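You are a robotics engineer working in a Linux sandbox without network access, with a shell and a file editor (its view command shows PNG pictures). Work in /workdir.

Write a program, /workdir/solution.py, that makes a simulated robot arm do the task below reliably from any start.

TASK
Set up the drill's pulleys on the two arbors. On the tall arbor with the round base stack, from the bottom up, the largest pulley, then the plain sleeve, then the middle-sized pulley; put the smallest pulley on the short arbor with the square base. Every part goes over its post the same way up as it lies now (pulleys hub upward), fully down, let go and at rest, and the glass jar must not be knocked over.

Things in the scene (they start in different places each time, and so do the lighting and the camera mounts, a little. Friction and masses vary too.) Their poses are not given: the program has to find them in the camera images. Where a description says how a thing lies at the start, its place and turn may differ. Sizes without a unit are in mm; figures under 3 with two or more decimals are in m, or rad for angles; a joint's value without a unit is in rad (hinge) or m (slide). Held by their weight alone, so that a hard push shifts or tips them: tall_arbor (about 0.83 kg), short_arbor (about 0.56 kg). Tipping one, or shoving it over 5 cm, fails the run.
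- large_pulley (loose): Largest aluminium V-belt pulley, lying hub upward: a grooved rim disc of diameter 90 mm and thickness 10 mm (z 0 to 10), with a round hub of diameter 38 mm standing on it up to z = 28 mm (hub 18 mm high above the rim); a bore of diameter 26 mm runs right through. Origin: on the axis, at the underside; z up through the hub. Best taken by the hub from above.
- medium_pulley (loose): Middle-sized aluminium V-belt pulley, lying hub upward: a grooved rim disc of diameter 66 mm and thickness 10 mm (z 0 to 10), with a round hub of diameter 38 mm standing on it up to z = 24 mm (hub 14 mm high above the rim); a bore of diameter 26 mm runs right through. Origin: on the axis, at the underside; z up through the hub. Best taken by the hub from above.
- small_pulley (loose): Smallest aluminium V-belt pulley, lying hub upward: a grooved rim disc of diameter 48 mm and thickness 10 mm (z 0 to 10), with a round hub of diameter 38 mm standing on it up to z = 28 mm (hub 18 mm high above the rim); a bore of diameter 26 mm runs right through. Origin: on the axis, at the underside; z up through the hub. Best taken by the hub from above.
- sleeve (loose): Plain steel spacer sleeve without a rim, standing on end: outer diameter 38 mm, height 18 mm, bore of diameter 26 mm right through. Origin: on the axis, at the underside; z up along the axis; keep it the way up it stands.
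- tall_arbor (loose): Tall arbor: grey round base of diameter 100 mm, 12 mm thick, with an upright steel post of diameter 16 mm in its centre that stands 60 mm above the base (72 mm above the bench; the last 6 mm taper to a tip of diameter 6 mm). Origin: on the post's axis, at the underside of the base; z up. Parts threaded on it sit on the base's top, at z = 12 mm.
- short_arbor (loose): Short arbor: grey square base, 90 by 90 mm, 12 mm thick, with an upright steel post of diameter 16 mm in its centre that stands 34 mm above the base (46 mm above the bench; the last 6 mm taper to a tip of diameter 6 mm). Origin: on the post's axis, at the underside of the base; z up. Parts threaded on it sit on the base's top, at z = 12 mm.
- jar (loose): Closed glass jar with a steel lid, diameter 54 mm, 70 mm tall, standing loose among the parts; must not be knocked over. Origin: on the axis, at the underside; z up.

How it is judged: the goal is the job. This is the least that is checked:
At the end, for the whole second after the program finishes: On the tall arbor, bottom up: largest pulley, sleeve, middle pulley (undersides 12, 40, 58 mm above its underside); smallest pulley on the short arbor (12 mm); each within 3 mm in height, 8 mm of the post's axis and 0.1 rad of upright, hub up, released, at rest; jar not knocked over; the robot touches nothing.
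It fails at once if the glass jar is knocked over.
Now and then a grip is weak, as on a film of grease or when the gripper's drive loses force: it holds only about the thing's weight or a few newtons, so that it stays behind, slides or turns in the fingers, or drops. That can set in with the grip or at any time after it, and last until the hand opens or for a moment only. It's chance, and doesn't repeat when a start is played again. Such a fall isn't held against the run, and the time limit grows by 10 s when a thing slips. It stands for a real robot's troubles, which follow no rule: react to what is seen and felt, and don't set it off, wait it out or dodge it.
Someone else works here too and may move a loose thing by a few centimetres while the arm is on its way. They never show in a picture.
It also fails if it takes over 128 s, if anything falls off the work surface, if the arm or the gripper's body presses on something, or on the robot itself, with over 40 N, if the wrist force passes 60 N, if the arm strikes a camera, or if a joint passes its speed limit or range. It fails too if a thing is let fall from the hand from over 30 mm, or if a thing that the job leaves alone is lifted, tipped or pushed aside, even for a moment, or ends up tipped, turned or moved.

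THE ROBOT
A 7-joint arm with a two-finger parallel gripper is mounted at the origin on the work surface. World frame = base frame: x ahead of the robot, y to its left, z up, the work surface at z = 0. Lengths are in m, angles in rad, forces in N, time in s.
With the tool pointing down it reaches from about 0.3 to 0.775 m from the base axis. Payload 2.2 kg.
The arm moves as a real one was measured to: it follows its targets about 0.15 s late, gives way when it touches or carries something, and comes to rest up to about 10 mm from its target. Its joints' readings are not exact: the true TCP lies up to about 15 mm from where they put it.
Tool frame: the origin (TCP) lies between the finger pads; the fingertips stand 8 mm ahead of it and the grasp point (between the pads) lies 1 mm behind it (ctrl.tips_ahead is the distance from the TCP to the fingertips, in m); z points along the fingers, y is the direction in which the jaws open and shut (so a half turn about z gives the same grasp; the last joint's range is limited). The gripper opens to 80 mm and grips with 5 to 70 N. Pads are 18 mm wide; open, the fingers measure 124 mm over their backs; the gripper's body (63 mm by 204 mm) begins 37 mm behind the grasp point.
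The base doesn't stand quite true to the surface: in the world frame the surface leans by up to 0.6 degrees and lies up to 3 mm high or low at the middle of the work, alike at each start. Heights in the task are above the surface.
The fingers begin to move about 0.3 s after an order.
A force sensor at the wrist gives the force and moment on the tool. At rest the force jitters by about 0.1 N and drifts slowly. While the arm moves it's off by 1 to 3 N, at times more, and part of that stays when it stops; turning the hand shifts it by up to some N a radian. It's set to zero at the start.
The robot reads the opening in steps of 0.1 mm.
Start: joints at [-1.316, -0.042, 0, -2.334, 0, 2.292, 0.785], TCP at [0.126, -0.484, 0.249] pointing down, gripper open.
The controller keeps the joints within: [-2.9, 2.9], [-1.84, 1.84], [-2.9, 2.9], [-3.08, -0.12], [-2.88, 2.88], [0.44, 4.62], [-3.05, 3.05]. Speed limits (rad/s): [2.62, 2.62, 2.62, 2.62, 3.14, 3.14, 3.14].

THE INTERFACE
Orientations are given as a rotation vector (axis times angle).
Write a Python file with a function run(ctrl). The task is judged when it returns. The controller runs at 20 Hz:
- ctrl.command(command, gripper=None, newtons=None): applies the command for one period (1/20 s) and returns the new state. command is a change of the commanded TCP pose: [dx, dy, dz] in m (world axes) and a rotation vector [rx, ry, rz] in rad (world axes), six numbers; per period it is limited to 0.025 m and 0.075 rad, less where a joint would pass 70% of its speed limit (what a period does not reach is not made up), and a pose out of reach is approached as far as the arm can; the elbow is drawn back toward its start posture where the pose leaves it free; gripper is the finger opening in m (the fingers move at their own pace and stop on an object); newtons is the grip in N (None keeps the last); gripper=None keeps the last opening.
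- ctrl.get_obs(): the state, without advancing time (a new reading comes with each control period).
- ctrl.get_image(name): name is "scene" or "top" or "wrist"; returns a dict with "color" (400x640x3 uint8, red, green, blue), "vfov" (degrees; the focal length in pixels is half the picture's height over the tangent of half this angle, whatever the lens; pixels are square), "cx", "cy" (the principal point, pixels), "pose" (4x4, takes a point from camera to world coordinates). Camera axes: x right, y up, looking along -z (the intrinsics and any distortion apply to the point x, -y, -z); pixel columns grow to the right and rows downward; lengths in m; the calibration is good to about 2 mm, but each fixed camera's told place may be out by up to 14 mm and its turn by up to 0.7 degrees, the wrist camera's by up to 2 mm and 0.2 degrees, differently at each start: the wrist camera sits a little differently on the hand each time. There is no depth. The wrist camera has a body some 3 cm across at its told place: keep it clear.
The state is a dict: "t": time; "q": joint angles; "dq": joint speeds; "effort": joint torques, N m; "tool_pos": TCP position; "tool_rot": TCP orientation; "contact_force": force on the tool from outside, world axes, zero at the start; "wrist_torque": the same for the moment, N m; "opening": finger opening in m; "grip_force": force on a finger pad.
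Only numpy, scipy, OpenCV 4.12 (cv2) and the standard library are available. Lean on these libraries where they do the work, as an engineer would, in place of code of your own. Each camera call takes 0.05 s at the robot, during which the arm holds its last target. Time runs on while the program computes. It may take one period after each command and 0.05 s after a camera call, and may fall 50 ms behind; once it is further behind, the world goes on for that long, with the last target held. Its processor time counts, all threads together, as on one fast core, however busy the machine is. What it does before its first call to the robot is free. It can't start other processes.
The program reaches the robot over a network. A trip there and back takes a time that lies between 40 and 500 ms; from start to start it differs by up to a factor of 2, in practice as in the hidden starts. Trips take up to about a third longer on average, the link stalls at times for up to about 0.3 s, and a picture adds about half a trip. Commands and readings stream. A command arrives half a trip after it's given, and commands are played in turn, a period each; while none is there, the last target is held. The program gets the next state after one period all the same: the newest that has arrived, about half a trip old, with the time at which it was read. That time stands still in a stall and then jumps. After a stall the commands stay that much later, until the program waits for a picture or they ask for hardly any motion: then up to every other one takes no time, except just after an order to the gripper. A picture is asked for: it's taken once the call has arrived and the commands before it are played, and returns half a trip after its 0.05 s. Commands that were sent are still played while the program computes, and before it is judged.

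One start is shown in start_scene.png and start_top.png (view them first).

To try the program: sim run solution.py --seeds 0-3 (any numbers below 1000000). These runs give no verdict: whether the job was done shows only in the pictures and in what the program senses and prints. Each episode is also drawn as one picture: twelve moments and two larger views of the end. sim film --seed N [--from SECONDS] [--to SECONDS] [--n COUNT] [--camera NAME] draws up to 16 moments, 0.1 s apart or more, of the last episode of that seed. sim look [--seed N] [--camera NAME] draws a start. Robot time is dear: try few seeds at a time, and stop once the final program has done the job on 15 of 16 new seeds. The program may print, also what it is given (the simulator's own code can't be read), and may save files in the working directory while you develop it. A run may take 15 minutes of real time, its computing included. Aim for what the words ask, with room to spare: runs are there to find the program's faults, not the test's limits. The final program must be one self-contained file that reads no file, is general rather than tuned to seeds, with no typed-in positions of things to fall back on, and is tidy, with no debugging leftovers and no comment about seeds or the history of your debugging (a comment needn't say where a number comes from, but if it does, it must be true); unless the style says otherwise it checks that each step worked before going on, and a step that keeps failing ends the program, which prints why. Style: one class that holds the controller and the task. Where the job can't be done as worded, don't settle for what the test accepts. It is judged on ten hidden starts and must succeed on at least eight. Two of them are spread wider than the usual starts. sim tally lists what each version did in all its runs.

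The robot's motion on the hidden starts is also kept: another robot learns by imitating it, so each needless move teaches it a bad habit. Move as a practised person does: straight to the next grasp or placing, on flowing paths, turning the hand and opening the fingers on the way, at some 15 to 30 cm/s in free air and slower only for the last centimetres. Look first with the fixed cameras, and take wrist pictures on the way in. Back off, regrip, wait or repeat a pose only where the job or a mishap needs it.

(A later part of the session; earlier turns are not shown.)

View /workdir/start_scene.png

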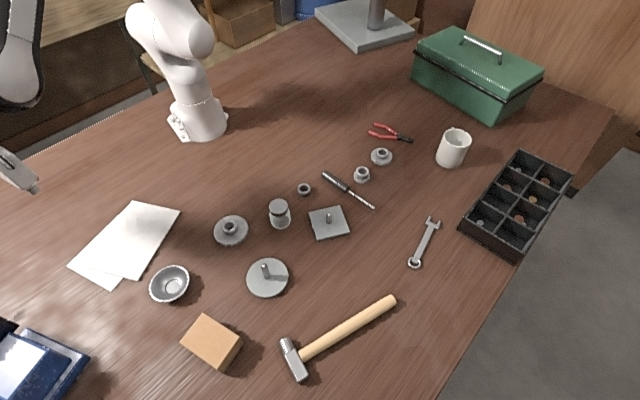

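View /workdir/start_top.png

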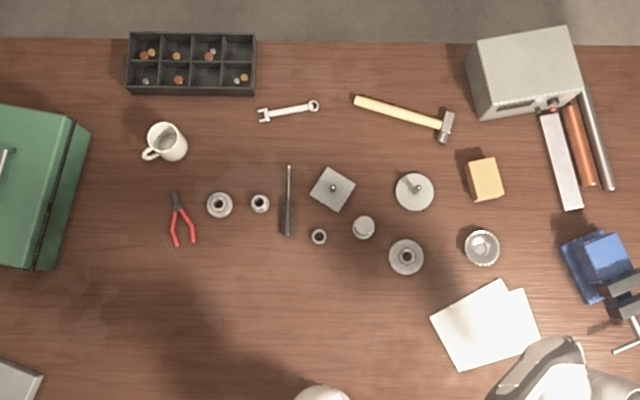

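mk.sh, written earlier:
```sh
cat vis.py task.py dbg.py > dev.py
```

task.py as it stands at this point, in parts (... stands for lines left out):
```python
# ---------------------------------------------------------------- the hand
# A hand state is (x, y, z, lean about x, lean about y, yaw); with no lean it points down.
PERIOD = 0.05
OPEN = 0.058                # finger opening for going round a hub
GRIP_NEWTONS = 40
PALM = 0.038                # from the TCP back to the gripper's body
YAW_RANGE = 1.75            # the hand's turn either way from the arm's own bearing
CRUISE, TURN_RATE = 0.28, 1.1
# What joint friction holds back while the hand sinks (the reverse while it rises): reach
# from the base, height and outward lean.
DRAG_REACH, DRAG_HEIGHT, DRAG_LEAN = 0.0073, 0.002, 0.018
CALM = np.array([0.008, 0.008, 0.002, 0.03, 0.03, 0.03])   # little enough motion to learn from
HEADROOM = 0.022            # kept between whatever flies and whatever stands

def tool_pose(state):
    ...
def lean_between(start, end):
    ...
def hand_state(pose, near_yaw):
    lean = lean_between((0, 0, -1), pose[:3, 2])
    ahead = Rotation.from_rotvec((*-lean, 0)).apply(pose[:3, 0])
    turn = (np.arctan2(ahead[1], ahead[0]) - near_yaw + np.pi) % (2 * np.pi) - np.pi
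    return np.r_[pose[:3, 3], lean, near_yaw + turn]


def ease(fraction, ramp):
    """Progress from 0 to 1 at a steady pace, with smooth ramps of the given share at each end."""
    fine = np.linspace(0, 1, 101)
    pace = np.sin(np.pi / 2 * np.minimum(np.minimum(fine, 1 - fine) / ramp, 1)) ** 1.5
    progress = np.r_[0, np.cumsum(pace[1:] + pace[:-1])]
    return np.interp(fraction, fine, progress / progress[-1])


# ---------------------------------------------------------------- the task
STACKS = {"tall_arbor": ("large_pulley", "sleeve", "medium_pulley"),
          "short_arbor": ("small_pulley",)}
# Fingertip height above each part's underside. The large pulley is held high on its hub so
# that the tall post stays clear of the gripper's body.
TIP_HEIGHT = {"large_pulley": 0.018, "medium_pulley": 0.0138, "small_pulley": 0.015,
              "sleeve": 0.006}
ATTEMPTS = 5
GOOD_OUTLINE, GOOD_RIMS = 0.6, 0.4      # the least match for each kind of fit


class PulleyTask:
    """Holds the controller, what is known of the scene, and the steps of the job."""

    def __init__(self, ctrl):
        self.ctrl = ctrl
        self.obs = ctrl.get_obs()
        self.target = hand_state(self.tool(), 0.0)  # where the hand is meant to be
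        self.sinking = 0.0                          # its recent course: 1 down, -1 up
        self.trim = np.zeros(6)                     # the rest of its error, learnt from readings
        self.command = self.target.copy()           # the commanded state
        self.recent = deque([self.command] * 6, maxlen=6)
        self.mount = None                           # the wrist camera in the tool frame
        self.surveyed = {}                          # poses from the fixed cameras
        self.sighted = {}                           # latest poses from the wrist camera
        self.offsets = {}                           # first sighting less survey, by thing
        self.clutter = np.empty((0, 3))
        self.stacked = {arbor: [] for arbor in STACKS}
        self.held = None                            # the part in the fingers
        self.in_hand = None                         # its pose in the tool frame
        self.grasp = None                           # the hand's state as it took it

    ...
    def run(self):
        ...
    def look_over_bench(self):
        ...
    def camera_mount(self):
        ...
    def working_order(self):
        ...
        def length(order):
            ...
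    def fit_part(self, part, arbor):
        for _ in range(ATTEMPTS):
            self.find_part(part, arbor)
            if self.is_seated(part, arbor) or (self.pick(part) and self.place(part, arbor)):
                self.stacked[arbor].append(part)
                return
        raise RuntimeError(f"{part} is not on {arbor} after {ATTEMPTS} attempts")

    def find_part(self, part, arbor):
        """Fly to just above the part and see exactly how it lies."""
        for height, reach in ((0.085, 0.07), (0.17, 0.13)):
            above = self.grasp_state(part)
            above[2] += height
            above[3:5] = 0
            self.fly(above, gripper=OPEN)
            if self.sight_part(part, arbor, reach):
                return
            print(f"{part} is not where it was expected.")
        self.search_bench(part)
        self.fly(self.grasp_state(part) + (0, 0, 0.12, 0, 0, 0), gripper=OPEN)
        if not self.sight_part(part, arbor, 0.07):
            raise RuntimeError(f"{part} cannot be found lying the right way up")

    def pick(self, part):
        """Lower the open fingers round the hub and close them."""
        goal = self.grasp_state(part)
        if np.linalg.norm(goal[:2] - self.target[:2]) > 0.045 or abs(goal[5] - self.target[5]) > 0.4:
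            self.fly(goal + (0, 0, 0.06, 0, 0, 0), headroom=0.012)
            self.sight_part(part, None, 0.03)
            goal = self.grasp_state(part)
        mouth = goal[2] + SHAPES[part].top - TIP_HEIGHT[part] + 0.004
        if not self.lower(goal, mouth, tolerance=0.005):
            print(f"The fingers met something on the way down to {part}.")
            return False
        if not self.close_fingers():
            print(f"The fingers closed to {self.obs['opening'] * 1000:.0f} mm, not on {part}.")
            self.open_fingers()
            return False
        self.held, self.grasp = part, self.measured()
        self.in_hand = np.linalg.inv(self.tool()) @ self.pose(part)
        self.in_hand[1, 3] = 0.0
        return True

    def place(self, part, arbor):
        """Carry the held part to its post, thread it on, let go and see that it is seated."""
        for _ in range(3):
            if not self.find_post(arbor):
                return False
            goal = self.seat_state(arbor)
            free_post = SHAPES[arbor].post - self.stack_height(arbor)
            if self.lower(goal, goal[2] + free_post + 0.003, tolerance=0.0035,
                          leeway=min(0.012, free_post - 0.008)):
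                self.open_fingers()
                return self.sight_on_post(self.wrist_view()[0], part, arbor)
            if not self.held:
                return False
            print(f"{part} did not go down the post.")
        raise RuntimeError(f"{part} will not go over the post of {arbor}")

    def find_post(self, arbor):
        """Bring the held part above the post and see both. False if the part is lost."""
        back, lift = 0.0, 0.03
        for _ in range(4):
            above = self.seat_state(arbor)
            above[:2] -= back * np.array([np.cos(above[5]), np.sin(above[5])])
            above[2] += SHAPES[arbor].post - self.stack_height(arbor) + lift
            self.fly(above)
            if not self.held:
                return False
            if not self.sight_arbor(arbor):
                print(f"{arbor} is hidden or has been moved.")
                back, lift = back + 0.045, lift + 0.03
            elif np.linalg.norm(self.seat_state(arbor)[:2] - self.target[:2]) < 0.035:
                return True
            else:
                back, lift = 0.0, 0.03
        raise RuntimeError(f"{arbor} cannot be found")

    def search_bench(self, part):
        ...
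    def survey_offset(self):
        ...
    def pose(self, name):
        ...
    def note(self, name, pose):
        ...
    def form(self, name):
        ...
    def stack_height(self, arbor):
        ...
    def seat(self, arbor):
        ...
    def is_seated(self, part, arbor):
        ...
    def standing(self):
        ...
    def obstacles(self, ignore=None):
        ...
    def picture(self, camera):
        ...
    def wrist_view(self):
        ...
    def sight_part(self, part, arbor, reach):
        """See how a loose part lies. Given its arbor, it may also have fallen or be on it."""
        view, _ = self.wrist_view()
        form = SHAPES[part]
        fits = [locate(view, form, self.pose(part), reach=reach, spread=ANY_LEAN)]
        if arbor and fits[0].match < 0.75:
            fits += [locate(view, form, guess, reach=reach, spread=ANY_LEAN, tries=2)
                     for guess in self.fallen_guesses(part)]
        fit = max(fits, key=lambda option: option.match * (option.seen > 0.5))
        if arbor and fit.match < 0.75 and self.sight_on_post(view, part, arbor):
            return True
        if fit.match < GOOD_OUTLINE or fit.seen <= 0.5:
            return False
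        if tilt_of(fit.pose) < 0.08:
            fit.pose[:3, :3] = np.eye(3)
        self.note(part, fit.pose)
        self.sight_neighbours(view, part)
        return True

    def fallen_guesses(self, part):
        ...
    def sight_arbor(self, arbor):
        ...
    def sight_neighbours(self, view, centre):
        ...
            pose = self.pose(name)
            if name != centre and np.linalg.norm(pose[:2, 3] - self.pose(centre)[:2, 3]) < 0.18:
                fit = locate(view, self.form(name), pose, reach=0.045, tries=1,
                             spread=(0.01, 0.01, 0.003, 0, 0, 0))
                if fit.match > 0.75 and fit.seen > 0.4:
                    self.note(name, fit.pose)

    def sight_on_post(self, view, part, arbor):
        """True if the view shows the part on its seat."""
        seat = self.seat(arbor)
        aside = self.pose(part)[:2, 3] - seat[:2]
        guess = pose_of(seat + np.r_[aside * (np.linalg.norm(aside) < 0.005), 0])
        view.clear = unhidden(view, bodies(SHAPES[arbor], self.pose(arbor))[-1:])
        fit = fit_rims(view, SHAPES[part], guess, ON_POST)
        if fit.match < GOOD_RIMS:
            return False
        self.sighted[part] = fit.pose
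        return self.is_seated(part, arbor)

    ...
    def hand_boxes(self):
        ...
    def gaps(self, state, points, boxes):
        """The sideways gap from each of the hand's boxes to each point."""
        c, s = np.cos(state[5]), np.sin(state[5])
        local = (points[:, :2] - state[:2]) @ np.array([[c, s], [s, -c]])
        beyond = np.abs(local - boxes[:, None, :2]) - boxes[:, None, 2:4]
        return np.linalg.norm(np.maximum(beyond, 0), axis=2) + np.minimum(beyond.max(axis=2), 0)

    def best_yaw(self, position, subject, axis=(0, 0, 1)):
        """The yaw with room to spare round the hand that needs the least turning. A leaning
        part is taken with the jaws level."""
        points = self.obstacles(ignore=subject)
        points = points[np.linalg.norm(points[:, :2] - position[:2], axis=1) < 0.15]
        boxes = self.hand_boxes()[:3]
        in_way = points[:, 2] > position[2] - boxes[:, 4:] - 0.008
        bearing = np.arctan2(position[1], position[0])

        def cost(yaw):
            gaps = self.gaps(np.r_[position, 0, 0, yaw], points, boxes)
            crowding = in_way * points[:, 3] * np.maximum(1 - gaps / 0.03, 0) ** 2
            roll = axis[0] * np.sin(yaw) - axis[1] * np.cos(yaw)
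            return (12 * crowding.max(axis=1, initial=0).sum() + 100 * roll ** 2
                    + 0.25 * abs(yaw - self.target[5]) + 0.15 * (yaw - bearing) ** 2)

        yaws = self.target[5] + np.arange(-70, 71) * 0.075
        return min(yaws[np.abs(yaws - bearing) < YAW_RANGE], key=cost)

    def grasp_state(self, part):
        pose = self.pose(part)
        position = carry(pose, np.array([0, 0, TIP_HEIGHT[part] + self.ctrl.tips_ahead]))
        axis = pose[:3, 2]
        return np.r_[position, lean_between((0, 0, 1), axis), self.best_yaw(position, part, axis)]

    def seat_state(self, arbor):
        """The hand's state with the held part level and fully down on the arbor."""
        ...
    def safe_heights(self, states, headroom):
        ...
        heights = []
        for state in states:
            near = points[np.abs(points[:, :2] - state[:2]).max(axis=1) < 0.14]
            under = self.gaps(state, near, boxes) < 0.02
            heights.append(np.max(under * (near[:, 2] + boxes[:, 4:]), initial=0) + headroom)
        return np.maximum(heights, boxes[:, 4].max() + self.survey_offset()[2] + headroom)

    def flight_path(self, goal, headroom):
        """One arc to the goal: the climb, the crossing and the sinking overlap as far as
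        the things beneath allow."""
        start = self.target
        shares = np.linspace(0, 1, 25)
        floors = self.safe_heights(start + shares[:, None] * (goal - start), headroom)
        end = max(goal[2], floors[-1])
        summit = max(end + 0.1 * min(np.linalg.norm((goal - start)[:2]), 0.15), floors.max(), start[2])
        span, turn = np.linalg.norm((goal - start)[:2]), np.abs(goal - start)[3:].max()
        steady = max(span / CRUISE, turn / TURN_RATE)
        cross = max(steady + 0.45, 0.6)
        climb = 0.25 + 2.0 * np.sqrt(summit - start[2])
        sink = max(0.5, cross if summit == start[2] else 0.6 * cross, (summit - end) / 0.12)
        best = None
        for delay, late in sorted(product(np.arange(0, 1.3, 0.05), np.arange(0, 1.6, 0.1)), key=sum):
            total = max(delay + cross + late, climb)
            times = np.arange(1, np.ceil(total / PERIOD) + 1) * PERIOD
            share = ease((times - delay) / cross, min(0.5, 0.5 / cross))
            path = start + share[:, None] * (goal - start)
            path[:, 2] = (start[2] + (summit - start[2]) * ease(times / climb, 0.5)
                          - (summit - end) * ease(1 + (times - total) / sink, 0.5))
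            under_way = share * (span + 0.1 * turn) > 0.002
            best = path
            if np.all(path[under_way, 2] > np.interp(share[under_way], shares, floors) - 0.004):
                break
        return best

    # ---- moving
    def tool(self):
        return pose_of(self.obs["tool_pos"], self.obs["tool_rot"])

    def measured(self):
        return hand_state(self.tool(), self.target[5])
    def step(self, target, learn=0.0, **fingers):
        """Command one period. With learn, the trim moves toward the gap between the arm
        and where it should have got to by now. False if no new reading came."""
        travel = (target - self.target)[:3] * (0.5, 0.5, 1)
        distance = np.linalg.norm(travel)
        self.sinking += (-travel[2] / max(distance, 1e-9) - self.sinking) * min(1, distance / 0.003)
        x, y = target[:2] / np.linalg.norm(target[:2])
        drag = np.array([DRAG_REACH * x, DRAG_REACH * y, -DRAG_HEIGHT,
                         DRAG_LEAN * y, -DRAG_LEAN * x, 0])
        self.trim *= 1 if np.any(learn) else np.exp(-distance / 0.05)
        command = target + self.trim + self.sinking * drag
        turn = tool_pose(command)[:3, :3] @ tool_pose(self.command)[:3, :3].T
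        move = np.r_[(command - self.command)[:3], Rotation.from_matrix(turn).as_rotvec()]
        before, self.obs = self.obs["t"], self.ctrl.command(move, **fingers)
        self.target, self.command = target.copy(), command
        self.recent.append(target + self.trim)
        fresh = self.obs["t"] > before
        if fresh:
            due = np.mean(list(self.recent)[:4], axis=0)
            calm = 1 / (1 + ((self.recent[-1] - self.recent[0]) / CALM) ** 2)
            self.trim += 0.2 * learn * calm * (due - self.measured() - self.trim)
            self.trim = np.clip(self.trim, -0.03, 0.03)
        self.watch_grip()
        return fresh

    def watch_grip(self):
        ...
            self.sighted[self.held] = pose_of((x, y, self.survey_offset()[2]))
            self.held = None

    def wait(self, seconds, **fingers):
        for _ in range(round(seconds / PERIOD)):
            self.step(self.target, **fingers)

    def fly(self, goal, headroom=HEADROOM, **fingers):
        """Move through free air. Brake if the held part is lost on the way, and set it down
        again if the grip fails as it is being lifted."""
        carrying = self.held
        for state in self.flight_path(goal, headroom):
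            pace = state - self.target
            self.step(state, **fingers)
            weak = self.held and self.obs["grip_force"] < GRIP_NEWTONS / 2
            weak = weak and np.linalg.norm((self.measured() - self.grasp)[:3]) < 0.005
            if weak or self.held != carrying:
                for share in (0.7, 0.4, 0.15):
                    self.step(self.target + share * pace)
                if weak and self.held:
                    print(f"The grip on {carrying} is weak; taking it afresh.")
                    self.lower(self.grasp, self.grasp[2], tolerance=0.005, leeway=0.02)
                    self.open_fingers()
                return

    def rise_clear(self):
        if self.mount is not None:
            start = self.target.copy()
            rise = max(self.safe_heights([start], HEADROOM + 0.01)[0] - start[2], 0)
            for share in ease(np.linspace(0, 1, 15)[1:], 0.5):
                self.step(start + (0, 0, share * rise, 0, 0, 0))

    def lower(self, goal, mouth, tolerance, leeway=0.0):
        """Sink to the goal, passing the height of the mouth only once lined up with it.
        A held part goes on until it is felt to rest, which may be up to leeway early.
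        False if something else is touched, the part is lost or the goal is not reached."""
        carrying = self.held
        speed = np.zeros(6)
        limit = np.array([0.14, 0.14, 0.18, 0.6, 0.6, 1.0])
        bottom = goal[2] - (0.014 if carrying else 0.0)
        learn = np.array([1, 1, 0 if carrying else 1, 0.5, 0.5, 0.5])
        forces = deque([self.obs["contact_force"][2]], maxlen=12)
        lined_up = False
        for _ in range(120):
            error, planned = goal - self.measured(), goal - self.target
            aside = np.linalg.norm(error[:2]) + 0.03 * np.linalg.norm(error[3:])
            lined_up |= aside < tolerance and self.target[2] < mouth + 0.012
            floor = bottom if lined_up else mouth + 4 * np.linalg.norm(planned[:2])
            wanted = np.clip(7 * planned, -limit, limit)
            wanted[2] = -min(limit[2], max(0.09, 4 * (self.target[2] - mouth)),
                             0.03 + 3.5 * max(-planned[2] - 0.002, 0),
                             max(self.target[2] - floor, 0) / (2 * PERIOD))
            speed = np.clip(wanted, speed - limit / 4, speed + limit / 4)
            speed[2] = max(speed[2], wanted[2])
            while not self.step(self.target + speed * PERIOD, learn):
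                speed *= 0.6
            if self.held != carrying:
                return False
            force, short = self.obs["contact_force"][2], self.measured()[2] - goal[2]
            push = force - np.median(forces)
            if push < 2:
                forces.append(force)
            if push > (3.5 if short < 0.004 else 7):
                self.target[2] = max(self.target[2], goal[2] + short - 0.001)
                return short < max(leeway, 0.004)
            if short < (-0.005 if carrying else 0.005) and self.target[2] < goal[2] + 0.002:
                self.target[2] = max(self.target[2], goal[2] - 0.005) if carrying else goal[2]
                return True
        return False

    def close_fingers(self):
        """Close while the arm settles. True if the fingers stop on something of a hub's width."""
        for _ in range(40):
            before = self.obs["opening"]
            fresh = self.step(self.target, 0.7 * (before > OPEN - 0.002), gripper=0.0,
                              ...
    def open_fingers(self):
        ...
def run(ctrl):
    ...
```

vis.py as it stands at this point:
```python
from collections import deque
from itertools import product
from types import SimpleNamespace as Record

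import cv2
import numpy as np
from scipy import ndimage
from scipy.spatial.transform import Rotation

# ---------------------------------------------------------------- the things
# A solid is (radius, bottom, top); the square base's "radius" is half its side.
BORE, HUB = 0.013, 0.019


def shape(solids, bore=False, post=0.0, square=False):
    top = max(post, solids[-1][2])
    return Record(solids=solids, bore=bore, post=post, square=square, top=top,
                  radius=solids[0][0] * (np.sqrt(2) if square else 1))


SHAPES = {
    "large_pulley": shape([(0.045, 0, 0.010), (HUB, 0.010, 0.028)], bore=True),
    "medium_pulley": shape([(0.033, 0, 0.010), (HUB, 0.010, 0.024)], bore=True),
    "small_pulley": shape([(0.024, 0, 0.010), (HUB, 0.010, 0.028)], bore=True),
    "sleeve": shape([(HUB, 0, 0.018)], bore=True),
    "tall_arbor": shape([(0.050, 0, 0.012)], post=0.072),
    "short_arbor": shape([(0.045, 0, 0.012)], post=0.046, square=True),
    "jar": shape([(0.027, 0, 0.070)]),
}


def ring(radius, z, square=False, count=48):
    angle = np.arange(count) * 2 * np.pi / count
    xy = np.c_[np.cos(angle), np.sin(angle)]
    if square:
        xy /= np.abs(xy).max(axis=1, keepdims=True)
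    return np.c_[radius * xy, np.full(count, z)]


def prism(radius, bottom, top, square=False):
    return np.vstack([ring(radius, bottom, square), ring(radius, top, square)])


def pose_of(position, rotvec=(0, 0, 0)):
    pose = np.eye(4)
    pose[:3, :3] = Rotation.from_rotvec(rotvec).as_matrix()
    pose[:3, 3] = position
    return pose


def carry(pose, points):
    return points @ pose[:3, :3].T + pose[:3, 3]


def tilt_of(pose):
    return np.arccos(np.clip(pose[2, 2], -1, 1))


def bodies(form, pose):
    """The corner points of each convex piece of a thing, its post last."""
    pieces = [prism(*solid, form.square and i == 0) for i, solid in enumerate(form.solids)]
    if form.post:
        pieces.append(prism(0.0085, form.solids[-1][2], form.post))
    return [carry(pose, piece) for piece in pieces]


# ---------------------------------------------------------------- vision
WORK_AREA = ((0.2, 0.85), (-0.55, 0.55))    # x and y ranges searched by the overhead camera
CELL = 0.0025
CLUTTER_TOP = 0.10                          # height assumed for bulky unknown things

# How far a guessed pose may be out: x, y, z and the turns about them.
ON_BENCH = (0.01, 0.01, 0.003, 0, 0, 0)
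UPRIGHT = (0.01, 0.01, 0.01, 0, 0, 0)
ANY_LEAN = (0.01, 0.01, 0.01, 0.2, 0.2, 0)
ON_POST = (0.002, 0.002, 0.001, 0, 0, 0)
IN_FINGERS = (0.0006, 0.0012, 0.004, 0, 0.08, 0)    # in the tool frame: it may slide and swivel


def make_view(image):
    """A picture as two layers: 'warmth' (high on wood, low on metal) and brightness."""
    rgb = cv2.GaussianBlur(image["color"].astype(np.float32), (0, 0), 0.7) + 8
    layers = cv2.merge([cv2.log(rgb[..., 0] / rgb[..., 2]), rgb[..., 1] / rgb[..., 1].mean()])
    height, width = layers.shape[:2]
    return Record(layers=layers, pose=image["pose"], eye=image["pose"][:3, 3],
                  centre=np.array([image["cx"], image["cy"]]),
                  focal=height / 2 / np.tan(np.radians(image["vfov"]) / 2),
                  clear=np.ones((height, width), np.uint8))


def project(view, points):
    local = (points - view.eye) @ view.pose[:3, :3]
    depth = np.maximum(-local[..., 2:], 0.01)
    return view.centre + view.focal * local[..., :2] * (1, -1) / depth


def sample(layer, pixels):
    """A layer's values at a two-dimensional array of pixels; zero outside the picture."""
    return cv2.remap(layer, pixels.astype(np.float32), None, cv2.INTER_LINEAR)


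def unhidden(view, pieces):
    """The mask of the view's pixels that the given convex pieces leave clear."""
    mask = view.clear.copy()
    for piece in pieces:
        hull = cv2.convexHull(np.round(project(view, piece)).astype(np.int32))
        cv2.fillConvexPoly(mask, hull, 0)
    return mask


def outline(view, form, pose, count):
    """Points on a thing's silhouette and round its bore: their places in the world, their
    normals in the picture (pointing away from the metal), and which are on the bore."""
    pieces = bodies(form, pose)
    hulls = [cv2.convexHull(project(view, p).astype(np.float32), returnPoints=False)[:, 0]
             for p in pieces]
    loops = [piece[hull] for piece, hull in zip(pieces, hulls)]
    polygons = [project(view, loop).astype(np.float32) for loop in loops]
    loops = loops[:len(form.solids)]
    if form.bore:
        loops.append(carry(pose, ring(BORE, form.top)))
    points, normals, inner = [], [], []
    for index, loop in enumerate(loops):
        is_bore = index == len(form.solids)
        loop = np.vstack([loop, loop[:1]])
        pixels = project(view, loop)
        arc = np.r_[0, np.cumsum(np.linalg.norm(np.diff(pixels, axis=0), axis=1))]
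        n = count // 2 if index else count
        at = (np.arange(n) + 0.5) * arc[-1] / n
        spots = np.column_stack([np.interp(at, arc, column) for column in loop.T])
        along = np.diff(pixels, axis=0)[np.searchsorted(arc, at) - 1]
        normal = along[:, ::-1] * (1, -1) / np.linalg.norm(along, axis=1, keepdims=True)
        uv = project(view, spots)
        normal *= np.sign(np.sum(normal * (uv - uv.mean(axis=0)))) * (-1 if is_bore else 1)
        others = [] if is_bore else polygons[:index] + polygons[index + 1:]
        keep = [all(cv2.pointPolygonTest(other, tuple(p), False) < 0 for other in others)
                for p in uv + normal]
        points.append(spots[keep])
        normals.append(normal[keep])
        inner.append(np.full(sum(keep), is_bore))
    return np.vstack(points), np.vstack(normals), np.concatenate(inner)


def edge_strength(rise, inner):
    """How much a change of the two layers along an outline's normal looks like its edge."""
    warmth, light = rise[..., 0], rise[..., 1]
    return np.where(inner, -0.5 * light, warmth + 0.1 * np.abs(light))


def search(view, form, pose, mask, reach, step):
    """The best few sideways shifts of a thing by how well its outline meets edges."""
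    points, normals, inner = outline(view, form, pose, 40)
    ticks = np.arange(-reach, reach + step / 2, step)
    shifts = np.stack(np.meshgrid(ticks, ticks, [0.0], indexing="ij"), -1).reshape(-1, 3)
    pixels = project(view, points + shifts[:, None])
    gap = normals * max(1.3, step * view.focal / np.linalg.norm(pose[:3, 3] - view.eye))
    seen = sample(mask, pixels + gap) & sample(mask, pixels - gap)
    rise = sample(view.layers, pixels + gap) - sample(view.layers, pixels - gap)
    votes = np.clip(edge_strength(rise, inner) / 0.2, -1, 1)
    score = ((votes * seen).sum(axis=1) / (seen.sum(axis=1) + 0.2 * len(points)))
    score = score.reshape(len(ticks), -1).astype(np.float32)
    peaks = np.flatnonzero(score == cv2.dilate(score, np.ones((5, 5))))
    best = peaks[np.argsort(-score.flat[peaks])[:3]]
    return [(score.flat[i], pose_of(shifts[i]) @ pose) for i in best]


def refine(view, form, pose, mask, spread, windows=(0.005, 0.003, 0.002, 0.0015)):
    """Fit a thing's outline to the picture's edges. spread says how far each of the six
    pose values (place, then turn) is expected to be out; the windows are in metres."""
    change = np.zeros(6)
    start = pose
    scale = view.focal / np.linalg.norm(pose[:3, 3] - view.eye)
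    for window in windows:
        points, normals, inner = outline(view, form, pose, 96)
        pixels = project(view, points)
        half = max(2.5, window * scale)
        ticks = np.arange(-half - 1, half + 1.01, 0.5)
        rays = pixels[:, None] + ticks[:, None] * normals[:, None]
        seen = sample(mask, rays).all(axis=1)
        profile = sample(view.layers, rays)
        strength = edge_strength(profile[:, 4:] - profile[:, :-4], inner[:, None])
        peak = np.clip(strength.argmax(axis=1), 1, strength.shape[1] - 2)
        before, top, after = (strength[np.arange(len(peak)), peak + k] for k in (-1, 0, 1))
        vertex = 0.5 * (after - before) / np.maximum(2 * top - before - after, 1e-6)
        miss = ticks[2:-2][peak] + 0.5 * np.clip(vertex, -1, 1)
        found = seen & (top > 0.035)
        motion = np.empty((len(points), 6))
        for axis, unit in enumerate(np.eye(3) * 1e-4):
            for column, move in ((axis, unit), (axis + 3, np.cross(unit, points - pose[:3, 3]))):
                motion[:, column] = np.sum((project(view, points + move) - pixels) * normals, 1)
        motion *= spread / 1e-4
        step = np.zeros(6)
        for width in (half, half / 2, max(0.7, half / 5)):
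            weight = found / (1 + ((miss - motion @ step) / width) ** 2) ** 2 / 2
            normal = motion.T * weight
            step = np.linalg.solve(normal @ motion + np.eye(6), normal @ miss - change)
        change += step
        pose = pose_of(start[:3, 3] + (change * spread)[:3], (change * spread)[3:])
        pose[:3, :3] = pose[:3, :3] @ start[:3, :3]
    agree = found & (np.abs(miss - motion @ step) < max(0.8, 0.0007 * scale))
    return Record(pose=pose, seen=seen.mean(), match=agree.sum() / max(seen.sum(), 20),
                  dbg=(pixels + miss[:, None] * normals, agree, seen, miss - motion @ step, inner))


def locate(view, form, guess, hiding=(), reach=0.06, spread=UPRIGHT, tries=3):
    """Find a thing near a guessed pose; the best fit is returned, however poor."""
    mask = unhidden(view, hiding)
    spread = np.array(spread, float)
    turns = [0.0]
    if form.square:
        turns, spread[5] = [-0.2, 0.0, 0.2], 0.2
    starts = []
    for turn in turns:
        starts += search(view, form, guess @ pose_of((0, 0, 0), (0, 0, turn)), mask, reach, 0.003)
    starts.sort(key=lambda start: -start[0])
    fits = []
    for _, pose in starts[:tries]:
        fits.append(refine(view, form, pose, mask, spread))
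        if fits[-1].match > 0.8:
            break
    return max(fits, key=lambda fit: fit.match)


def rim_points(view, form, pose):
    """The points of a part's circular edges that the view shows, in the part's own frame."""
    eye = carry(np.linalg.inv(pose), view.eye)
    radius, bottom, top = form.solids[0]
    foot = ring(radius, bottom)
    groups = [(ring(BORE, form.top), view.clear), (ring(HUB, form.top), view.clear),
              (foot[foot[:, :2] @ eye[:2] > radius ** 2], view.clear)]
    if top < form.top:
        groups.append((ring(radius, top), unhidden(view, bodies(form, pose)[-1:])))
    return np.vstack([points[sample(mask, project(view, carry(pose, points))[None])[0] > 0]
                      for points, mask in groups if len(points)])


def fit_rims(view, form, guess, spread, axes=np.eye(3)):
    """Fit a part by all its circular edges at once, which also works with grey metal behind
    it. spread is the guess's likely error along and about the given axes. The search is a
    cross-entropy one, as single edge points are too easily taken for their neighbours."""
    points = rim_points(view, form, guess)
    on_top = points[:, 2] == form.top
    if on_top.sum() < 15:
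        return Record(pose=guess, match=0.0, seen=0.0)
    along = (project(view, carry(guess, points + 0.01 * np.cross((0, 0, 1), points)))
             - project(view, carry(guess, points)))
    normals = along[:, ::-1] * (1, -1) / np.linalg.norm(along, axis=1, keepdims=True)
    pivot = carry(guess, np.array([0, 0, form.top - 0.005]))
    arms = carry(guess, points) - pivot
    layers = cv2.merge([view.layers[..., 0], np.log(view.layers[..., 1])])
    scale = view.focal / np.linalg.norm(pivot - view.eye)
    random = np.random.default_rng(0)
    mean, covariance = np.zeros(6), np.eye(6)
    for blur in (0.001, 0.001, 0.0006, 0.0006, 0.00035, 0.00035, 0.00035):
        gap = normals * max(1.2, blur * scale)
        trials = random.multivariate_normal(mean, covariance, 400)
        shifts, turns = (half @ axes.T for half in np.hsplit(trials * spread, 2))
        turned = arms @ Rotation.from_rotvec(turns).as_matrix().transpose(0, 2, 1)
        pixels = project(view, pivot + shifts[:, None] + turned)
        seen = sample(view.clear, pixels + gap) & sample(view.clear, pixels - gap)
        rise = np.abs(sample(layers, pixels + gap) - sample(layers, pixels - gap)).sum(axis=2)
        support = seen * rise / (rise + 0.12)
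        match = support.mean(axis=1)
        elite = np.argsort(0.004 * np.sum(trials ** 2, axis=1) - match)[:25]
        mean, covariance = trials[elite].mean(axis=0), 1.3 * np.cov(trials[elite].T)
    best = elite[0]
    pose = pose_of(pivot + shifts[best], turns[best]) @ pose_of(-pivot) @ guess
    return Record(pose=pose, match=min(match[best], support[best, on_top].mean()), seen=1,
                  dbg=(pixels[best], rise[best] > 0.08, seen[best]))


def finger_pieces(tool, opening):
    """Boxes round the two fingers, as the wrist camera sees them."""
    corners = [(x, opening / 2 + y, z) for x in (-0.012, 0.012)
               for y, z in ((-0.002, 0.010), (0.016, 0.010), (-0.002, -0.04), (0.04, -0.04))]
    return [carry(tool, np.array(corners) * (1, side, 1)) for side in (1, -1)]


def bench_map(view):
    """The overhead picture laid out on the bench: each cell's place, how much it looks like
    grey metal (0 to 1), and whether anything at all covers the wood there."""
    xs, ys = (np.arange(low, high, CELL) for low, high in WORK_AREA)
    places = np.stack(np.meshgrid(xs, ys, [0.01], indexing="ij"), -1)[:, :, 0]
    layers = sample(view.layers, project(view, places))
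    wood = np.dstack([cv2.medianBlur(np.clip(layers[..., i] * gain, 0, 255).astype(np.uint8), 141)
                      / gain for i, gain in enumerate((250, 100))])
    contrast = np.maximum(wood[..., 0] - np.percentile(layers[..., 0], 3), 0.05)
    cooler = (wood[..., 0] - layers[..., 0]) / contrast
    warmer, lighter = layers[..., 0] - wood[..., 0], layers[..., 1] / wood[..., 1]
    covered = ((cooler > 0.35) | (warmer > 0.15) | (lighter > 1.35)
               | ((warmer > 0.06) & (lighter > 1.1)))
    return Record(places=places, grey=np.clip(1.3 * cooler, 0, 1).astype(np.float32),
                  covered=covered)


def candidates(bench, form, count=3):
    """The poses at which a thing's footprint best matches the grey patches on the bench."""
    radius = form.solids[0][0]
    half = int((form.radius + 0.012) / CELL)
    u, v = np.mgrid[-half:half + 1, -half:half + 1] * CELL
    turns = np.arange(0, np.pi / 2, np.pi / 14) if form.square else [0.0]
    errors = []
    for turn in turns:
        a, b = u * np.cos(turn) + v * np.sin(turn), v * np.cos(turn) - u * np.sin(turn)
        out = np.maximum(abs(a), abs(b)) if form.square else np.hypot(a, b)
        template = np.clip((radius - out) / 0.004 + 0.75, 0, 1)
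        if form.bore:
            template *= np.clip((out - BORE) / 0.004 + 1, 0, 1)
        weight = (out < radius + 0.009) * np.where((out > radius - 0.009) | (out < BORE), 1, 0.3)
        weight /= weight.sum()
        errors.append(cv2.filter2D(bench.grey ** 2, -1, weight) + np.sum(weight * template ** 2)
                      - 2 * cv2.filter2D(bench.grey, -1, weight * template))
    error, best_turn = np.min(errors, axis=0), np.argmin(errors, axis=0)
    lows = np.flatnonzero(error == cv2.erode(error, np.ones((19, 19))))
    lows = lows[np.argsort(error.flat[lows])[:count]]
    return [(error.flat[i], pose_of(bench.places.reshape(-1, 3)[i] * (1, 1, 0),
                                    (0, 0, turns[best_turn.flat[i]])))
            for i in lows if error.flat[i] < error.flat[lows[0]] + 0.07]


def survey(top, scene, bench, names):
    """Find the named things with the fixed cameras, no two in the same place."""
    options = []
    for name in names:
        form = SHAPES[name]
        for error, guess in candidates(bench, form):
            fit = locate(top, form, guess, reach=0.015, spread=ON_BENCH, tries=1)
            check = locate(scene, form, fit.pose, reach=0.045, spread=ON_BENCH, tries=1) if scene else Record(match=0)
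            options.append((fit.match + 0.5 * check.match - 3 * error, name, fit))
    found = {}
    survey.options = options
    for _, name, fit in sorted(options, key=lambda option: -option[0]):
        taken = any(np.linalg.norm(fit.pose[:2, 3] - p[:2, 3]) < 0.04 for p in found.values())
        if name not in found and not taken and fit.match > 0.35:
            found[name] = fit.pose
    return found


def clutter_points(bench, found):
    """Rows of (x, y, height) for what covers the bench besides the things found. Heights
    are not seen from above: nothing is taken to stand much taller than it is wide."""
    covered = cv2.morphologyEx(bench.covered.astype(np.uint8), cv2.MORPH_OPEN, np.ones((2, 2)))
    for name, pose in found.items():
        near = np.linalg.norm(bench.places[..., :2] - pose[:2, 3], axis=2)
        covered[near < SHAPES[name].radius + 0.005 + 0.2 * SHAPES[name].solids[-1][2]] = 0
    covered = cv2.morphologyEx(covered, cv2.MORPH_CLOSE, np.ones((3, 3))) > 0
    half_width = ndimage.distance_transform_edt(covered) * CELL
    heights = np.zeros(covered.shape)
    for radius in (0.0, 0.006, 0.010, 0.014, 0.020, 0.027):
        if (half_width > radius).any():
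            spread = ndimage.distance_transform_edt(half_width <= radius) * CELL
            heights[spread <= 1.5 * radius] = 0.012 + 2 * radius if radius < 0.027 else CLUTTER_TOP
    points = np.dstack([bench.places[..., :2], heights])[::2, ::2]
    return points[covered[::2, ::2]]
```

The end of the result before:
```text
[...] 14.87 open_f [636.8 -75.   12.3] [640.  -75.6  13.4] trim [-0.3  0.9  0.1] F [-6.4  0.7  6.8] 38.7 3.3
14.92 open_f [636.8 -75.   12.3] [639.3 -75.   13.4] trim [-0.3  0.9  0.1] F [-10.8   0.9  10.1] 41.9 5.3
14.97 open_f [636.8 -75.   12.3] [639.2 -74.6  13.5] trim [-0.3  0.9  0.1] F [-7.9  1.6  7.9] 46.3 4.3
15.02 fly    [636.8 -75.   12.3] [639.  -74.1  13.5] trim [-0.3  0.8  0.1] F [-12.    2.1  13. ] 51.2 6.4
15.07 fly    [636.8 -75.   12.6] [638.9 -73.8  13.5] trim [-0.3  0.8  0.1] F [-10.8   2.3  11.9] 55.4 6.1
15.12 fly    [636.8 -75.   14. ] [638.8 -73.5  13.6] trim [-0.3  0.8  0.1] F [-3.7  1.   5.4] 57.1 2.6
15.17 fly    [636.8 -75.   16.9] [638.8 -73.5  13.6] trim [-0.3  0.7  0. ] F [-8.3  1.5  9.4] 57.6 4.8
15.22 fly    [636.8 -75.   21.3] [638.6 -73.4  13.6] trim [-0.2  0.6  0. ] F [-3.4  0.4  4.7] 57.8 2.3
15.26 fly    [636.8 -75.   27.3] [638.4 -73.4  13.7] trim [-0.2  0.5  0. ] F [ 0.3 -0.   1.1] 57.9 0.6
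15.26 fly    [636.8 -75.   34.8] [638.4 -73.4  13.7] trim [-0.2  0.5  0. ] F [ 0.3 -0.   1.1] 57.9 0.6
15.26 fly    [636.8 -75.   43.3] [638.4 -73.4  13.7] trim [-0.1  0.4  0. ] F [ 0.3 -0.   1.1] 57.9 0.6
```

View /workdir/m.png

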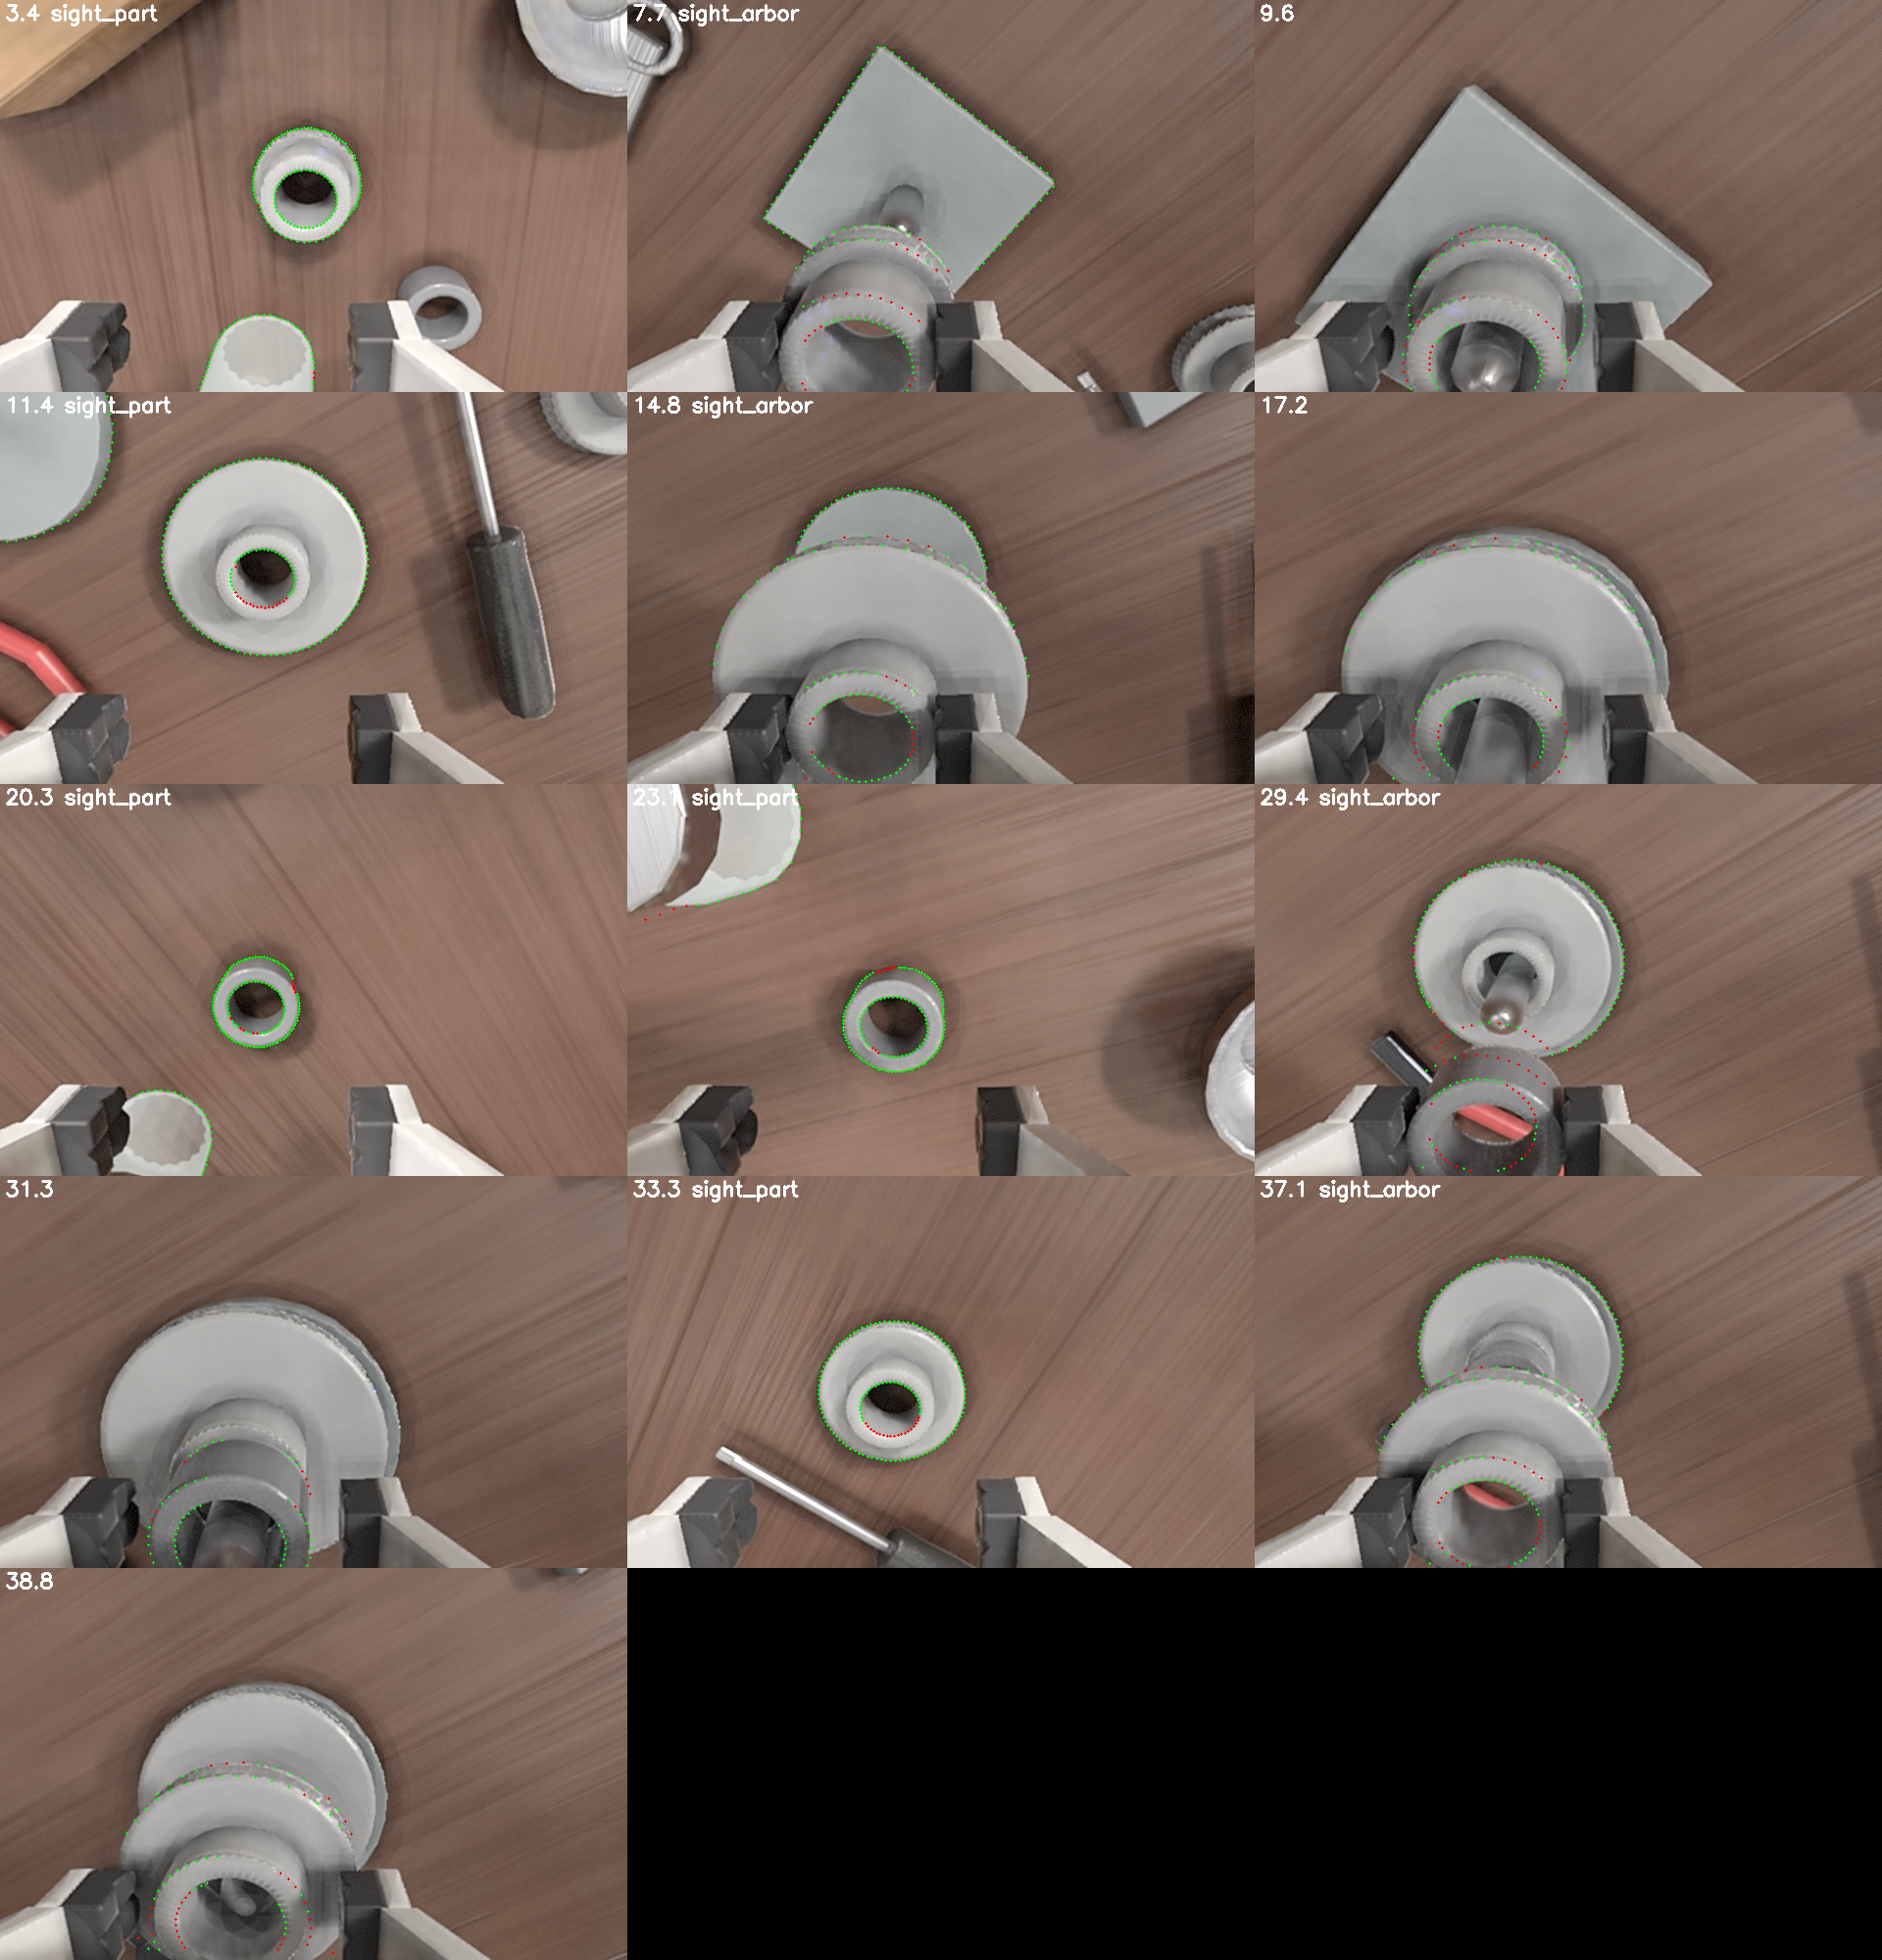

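```bash
cd /workdir; cat > ed.py <<'E'
import re
class Ed:
    def __init__(s,f): s.f=f; s.s=open(f).read()
    def rep(s,a,b):
        assert a in s.s,a
        s.s=s.s.replace(a,b); open(s.f,'w').write(s.s)
    def method(s,name,new):
        a=s.s.index('    def %s('%name); m=re.search(r'\n\n(    def |    # ----|\ndef )',s.s[a:])
        s.s=s.s[:a]+new.strip('\n')+s.s[a+m.start():]; open(s.f,'w').write(s.s)
E
python3 - <<'E'
from ed import Ed
e=Ed('task.py')
e.rep('"sleeve": 0.006}','"sleeve": 0.0075}')
e.rep('"medium_pulley": 0.0138','"medium_pulley": 0.014')
e.rep("CRUISE, TURN_RATE = 0.28, 1.1","CRUISE, TURN_RATE = 0.27, 1.2")
e.method('best_yaw','''
    def best_yaw(self, position, subject, axis=(0, 0, 1)):
        """The yaw with room round the hand that needs the least turning. Once the hand is
        there it keeps its yaw unless space is tight. A leaning part is taken with level jaws."""
        points = self.obstacles(ignore=subject)
        points = points[np.linalg.norm(points[:, :2] - position[:2], axis=1) < 0.15]
        boxes = self.hand_boxes()[:3]
        in_way = points[:, 2] > position[2] - boxes[:, 4:] - 0.008
        bearing = np.arctan2(position[1], position[0])
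        there = np.linalg.norm(position[:2] - self.target[:2]) < 0.06
        room, turning, centring = (0.012, 1.2, 0.0) if there else (0.025, 0.5, 0.2)

        def cost(yaw):
            gaps = self.gaps(np.r_[position, 0, 0, yaw], points, boxes)
            crowding = in_way * points[:, 3] * np.maximum(1 - gaps / room, 0) ** 2
            roll = axis[0] * np.sin(yaw) - axis[1] * np.cos(yaw)
            return (10 * crowding.max(axis=1, initial=0).sum() + 100 * roll ** 2
                    + turning * abs(yaw - self.target[5]) + centring * (yaw - bearing) ** 2)

        yaws = self.target[5] + np.arange(-70, 71) * 0.075
        return min(yaws[np.abs(yaws - bearing) < YAW_RANGE + 0.2 * there], key=cost)
''')
e.method('flight_path','''
    def flight_path(self, goal, headroom):
        """One arc that arrives at the goal sinking: the climb, the crossing and the descent
        overlap as far as the things beneath allow."""
        start = self.target
        shares = np.linspace(0, 1, 25)
        floors = self.safe_heights(start + shares[:, None] * (goal - start), headroom)
        span, turn = np.linalg.norm((goal - start)[:2]), np.abs(goal - start)[3:].max()
        end = max(goal[2], floors[-1])
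        summit = max(end + min(0.2 * span, 0.022), floors.max(), start[2])
        cross = max(span / CRUISE, turn / TURN_RATE, 0.2) + 0.45
        climb = 0.2 + 2.0 * np.sqrt(summit - start[2])
        sink = max(0.5, (summit - end) / 0.06)
        for delay, late in sorted(product(np.arange(0, 1.3, 0.05), np.arange(0, 1.6, 0.1)), key=sum):
            total = max(delay + cross + late, climb + 0.3 * (summit > end))
            times = np.linspace(0, total, 60)
            share = ease((times - delay) / cross, min(0.5, 0.5 / cross))
            path = start + share[:, None] * (goal - start)
            path[:, 2] = (start[2] + (summit - start[2]) * ease(times / climb, 0.5) - (summit - end)
                          * 2 * ease((1 + (times - total) / min(sink, total)) / 2, 0.5))
            under_way = share * (span + 0.1 * turn) > 0.002
            if np.all(path[under_way, 2] > np.interp(share[under_way], shares, floors) - 0.004):
                break
        lengths = np.linalg.norm(np.diff(path[:, :3], axis=0), axis=1)
        times = np.r_[0, np.cumsum(np.maximum(np.diff(times), lengths / CRUISE))]
        ticks = np.linspace(0, times[-1], int(np.ceil(times[-1] / PERIOD)) + 1)[1:]
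        return np.column_stack([np.interp(ticks, times, column) for column in path.T])
''')
e.method('fly','''
    def fly(self, goal, headroom=HEADROOM, **fingers):
        """Move through free air. Brakes and returns False if the held part is lost on the
        way, or if the grip fails just as the part is being lifted."""
        carrying = self.held
        for state in self.flight_path(goal, headroom):
            self.step(state, **fingers)
            weak = (self.held and self.obs["grip_force"] < GRIP_NEWTONS / 2
                    and np.linalg.norm((self.measured() - self.grasp)[:3]) < 0.005)
            if weak or self.held != carrying:
                for share in (0.7, 0.55, 0.4):
                    self.step(self.target + share * self.pace)
                return False
        return True
''')
e.rep("        self.target, self.command = target.copy(), command\n","        self.pace, self.target, self.command = target - self.target, target.copy(), command\n")
e.rep("        self.sinking = 0.0  ","        self.pace = np.zeros(6)                     # its change over the last period\n        self.sinking = 0.0  ")
e.rep('''            self.fly(above)
            if not self.held:
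                return False
            if not self.sight_arbor(arbor):''','''            if not self.fly(above):
                if not (self.held and self.regrip()):
                    return False
            elif not self.sight_arbor(arbor):''')
e.rep("for _ in range(4):\n            above = self.seat_state","for _ in range(ATTEMPTS):\n            above = self.seat_state")
e.rep('''        raise RuntimeError(f"{arbor} cannot be found")''','''        raise RuntimeError(f"{self.held} cannot be brought above the post of {arbor}")''')
e.method('pick','''
    def pick(self, part):
        """Lower the open fingers round the hub and close them."""
        goal = self.grasp_state(part)
        if np.linalg.norm(goal[:2] - self.target[:2]) > 0.045 or abs(goal[5] - self.target[5]) > 0.4:
            self.fly(goal + (0, 0, 0.06, 0, 0, 0), headroom=0.012)
            self.sight_part(part, None, 0.03)
            goal = self.grasp_state(part)
        mouth = goal[2] + SHAPES[part].top - TIP_HEIGHT[part] + 0.004
        if not self.lower(goal, mouth, tolerance=0.005):
            print(f"The fingers did not get down round {part}.")
            return False
        return self.take_hold(part)

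    def take_hold(self, part):
        if not self.close_fingers():
            print(f"The fingers closed to {self.obs['opening'] * 1000:.0f} mm, not on {part}.")
            self.open_fingers()
            return False
        self.held, self.grasp = part, self.measured()
        self.in_hand = np.linalg.inv(self.tool()) @ self.pose(part)
        self.in_hand[1, 3] = 0.0
        return True

    def regrip(self):
        """Set the barely lifted part back where it lay and take it afresh."""
        part, lay = self.held, tool_pose(self.grasp) @ self.in_hand
        print(f"The grip on {part} is weak; taking it afresh.")
        down = self.lower(self.grasp, self.grasp[2], tolerance=0.005)
        self.open_fingers()
        self.sighted[part] = lay
        return down and self.take_hold(part)
''')
e.rep("                return self.sight_on_post(self.wrist_view()[0], part, arbor)","                return self.sight_on_post(self.wrist_view()[0], part, arbor, FAINT_RIMS)")
e.rep("self.sight_on_post(view, part, arbor):","self.sight_on_post(view, part, arbor, GOOD_RIMS):")
e.rep("def sight_on_post(self, view, part, arbor):","def sight_on_post(self, view, part, arbor, least_match):")
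e.rep("        if fit.match < GOOD_RIMS:\n            return False","        if fit.match < least_match:\n            return False")
e.rep("# the least match for each kind of fit","# the least match for each kind of fit\nFAINT_RIMS = 0.3                        # enough to bear out what was felt")
e.rep("((0.085, 0.07), (0.17, 0.13))","((0.08, 0.07), (0.17, 0.13))")
e.method('lower','''
    def lower(self, goal, mouth, tolerance, leeway=0.0):
        """Sink to the goal, passing the height of the mouth only once lined up with it.
        With a leeway, go on until the held part is felt to rest, up to that much early.
        False if something else is touched, the part is lost or the goal is not reached."""
        carrying, seating = self.held, leeway > 0
        speed = self.pace / PERIOD
        limit = np.array([0.14, 0.14, 0.17, 0.6, 0.6, 1.0])
        bottom = goal[2] - (0.014 if seating else 0.0)
        learn = np.array([1, 1, 0 if seating else 1, 0.5, 0.5, 0.5])
        forces = deque([self.obs["contact_force"][2]], maxlen=12)
        lined_up = False
        for _ in range(120):
            planned = goal - self.target
            lined_up |= sideways(goal - self.measured()) < tolerance and self.target[2] < mouth + 0.015
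            floor = bottom if lined_up else mouth + 3 * sideways(planned)
            wanted = np.clip(7 * planned, -limit, limit)
            wanted[2] = -min(limit[2], max(0.09, 4 * (self.target[2] - mouth)),
                             0.028 + 3.2 * max(-planned[2] - 0.003, 0),
                             max(self.target[2] - floor, 0) / (2.5 * PERIOD))
            speed = np.clip(wanted, speed - limit / 4, speed + limit / 4)
            speed[2] = max(speed[2], wanted[2])
            while not self.step(self.target + speed * PERIOD, learn):
                speed *= 0.6
            if self.held != carrying:
                return False
            force, short = self.obs["contact_force"][2], self.measured()[2] - goal[2]
            push = force - np.median(forces)
            if push < 2:
                forces.append(force)
            if push > (3.5 if short < 0.004 else 7):
                self.target[2] = max(self.target[2], goal[2] + short - 0.001)
                return short < max(leeway, 0.004)
            if lined_up and short < (-0.005 if seating else 0.005) and -planned[2] < 0.002:
                self.target[2] = goal[2] - (0.005 if seating else 0.0)
                return True
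        return False
''')
e.rep('''def ease(fraction''','''def sideways(difference):
    """Roughly how far a difference of hand states shifts the fingers, leaving out height."""
    return np.linalg.norm(difference[:2]) + 0.03 * np.linalg.norm(difference[3:])


def ease(fraction''')
e=Ed('vis.py'); e.rep("IN_FINGERS = (0.0006,","IN_FINGERS = (0.001,")
E
sh mk.sh; sim run dev.py --seeds 2,5,45
```

```text
seed 2: ran (36.72 s, 0.51 s of it while the program computed)
  peaks (forces smoothed over 0.04 s; joint_speed as a share of its limit): {'wrist_N': 6.13, 'joint_speed': 0.36}; upsets: ['large_pulley was moved 19 mm at 10.5 s']
  printed:
    All four parts are seated.
    data/r_16177.pkl
seed 5: ran (37.84 s, 0.46 s of it while the program computed)
  peaks (forces smoothed over 0.04 s; joint_speed as a share of its limit): {'wrist_N': 8.12, 'joint_speed': 0.38}
  printed:
    The grip on large_pulley is weak; taking it afresh.
    large_pulley slipped out of the fingers.
    All four parts are seated.
    data/r_16178.pkl
seed 45: ran (32.67 s, 0.48 s of it while the program computed)
  peaks (forces smoothed over 0.04 s; joint_speed as a share of its limit): {'wrist_N': 7.1, 'joint_speed': 0.38}
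  printed:
    All four parts are seated.
    data/r_16180.pkl
seed 2 drawn, picture: /workdir/pics/film_14_2.png
seed 5 drawn, picture: /workdir/pics/film_14_5.png
seed 45 drawn, picture: /workdir/pics/film_14_45.png
3 run
```

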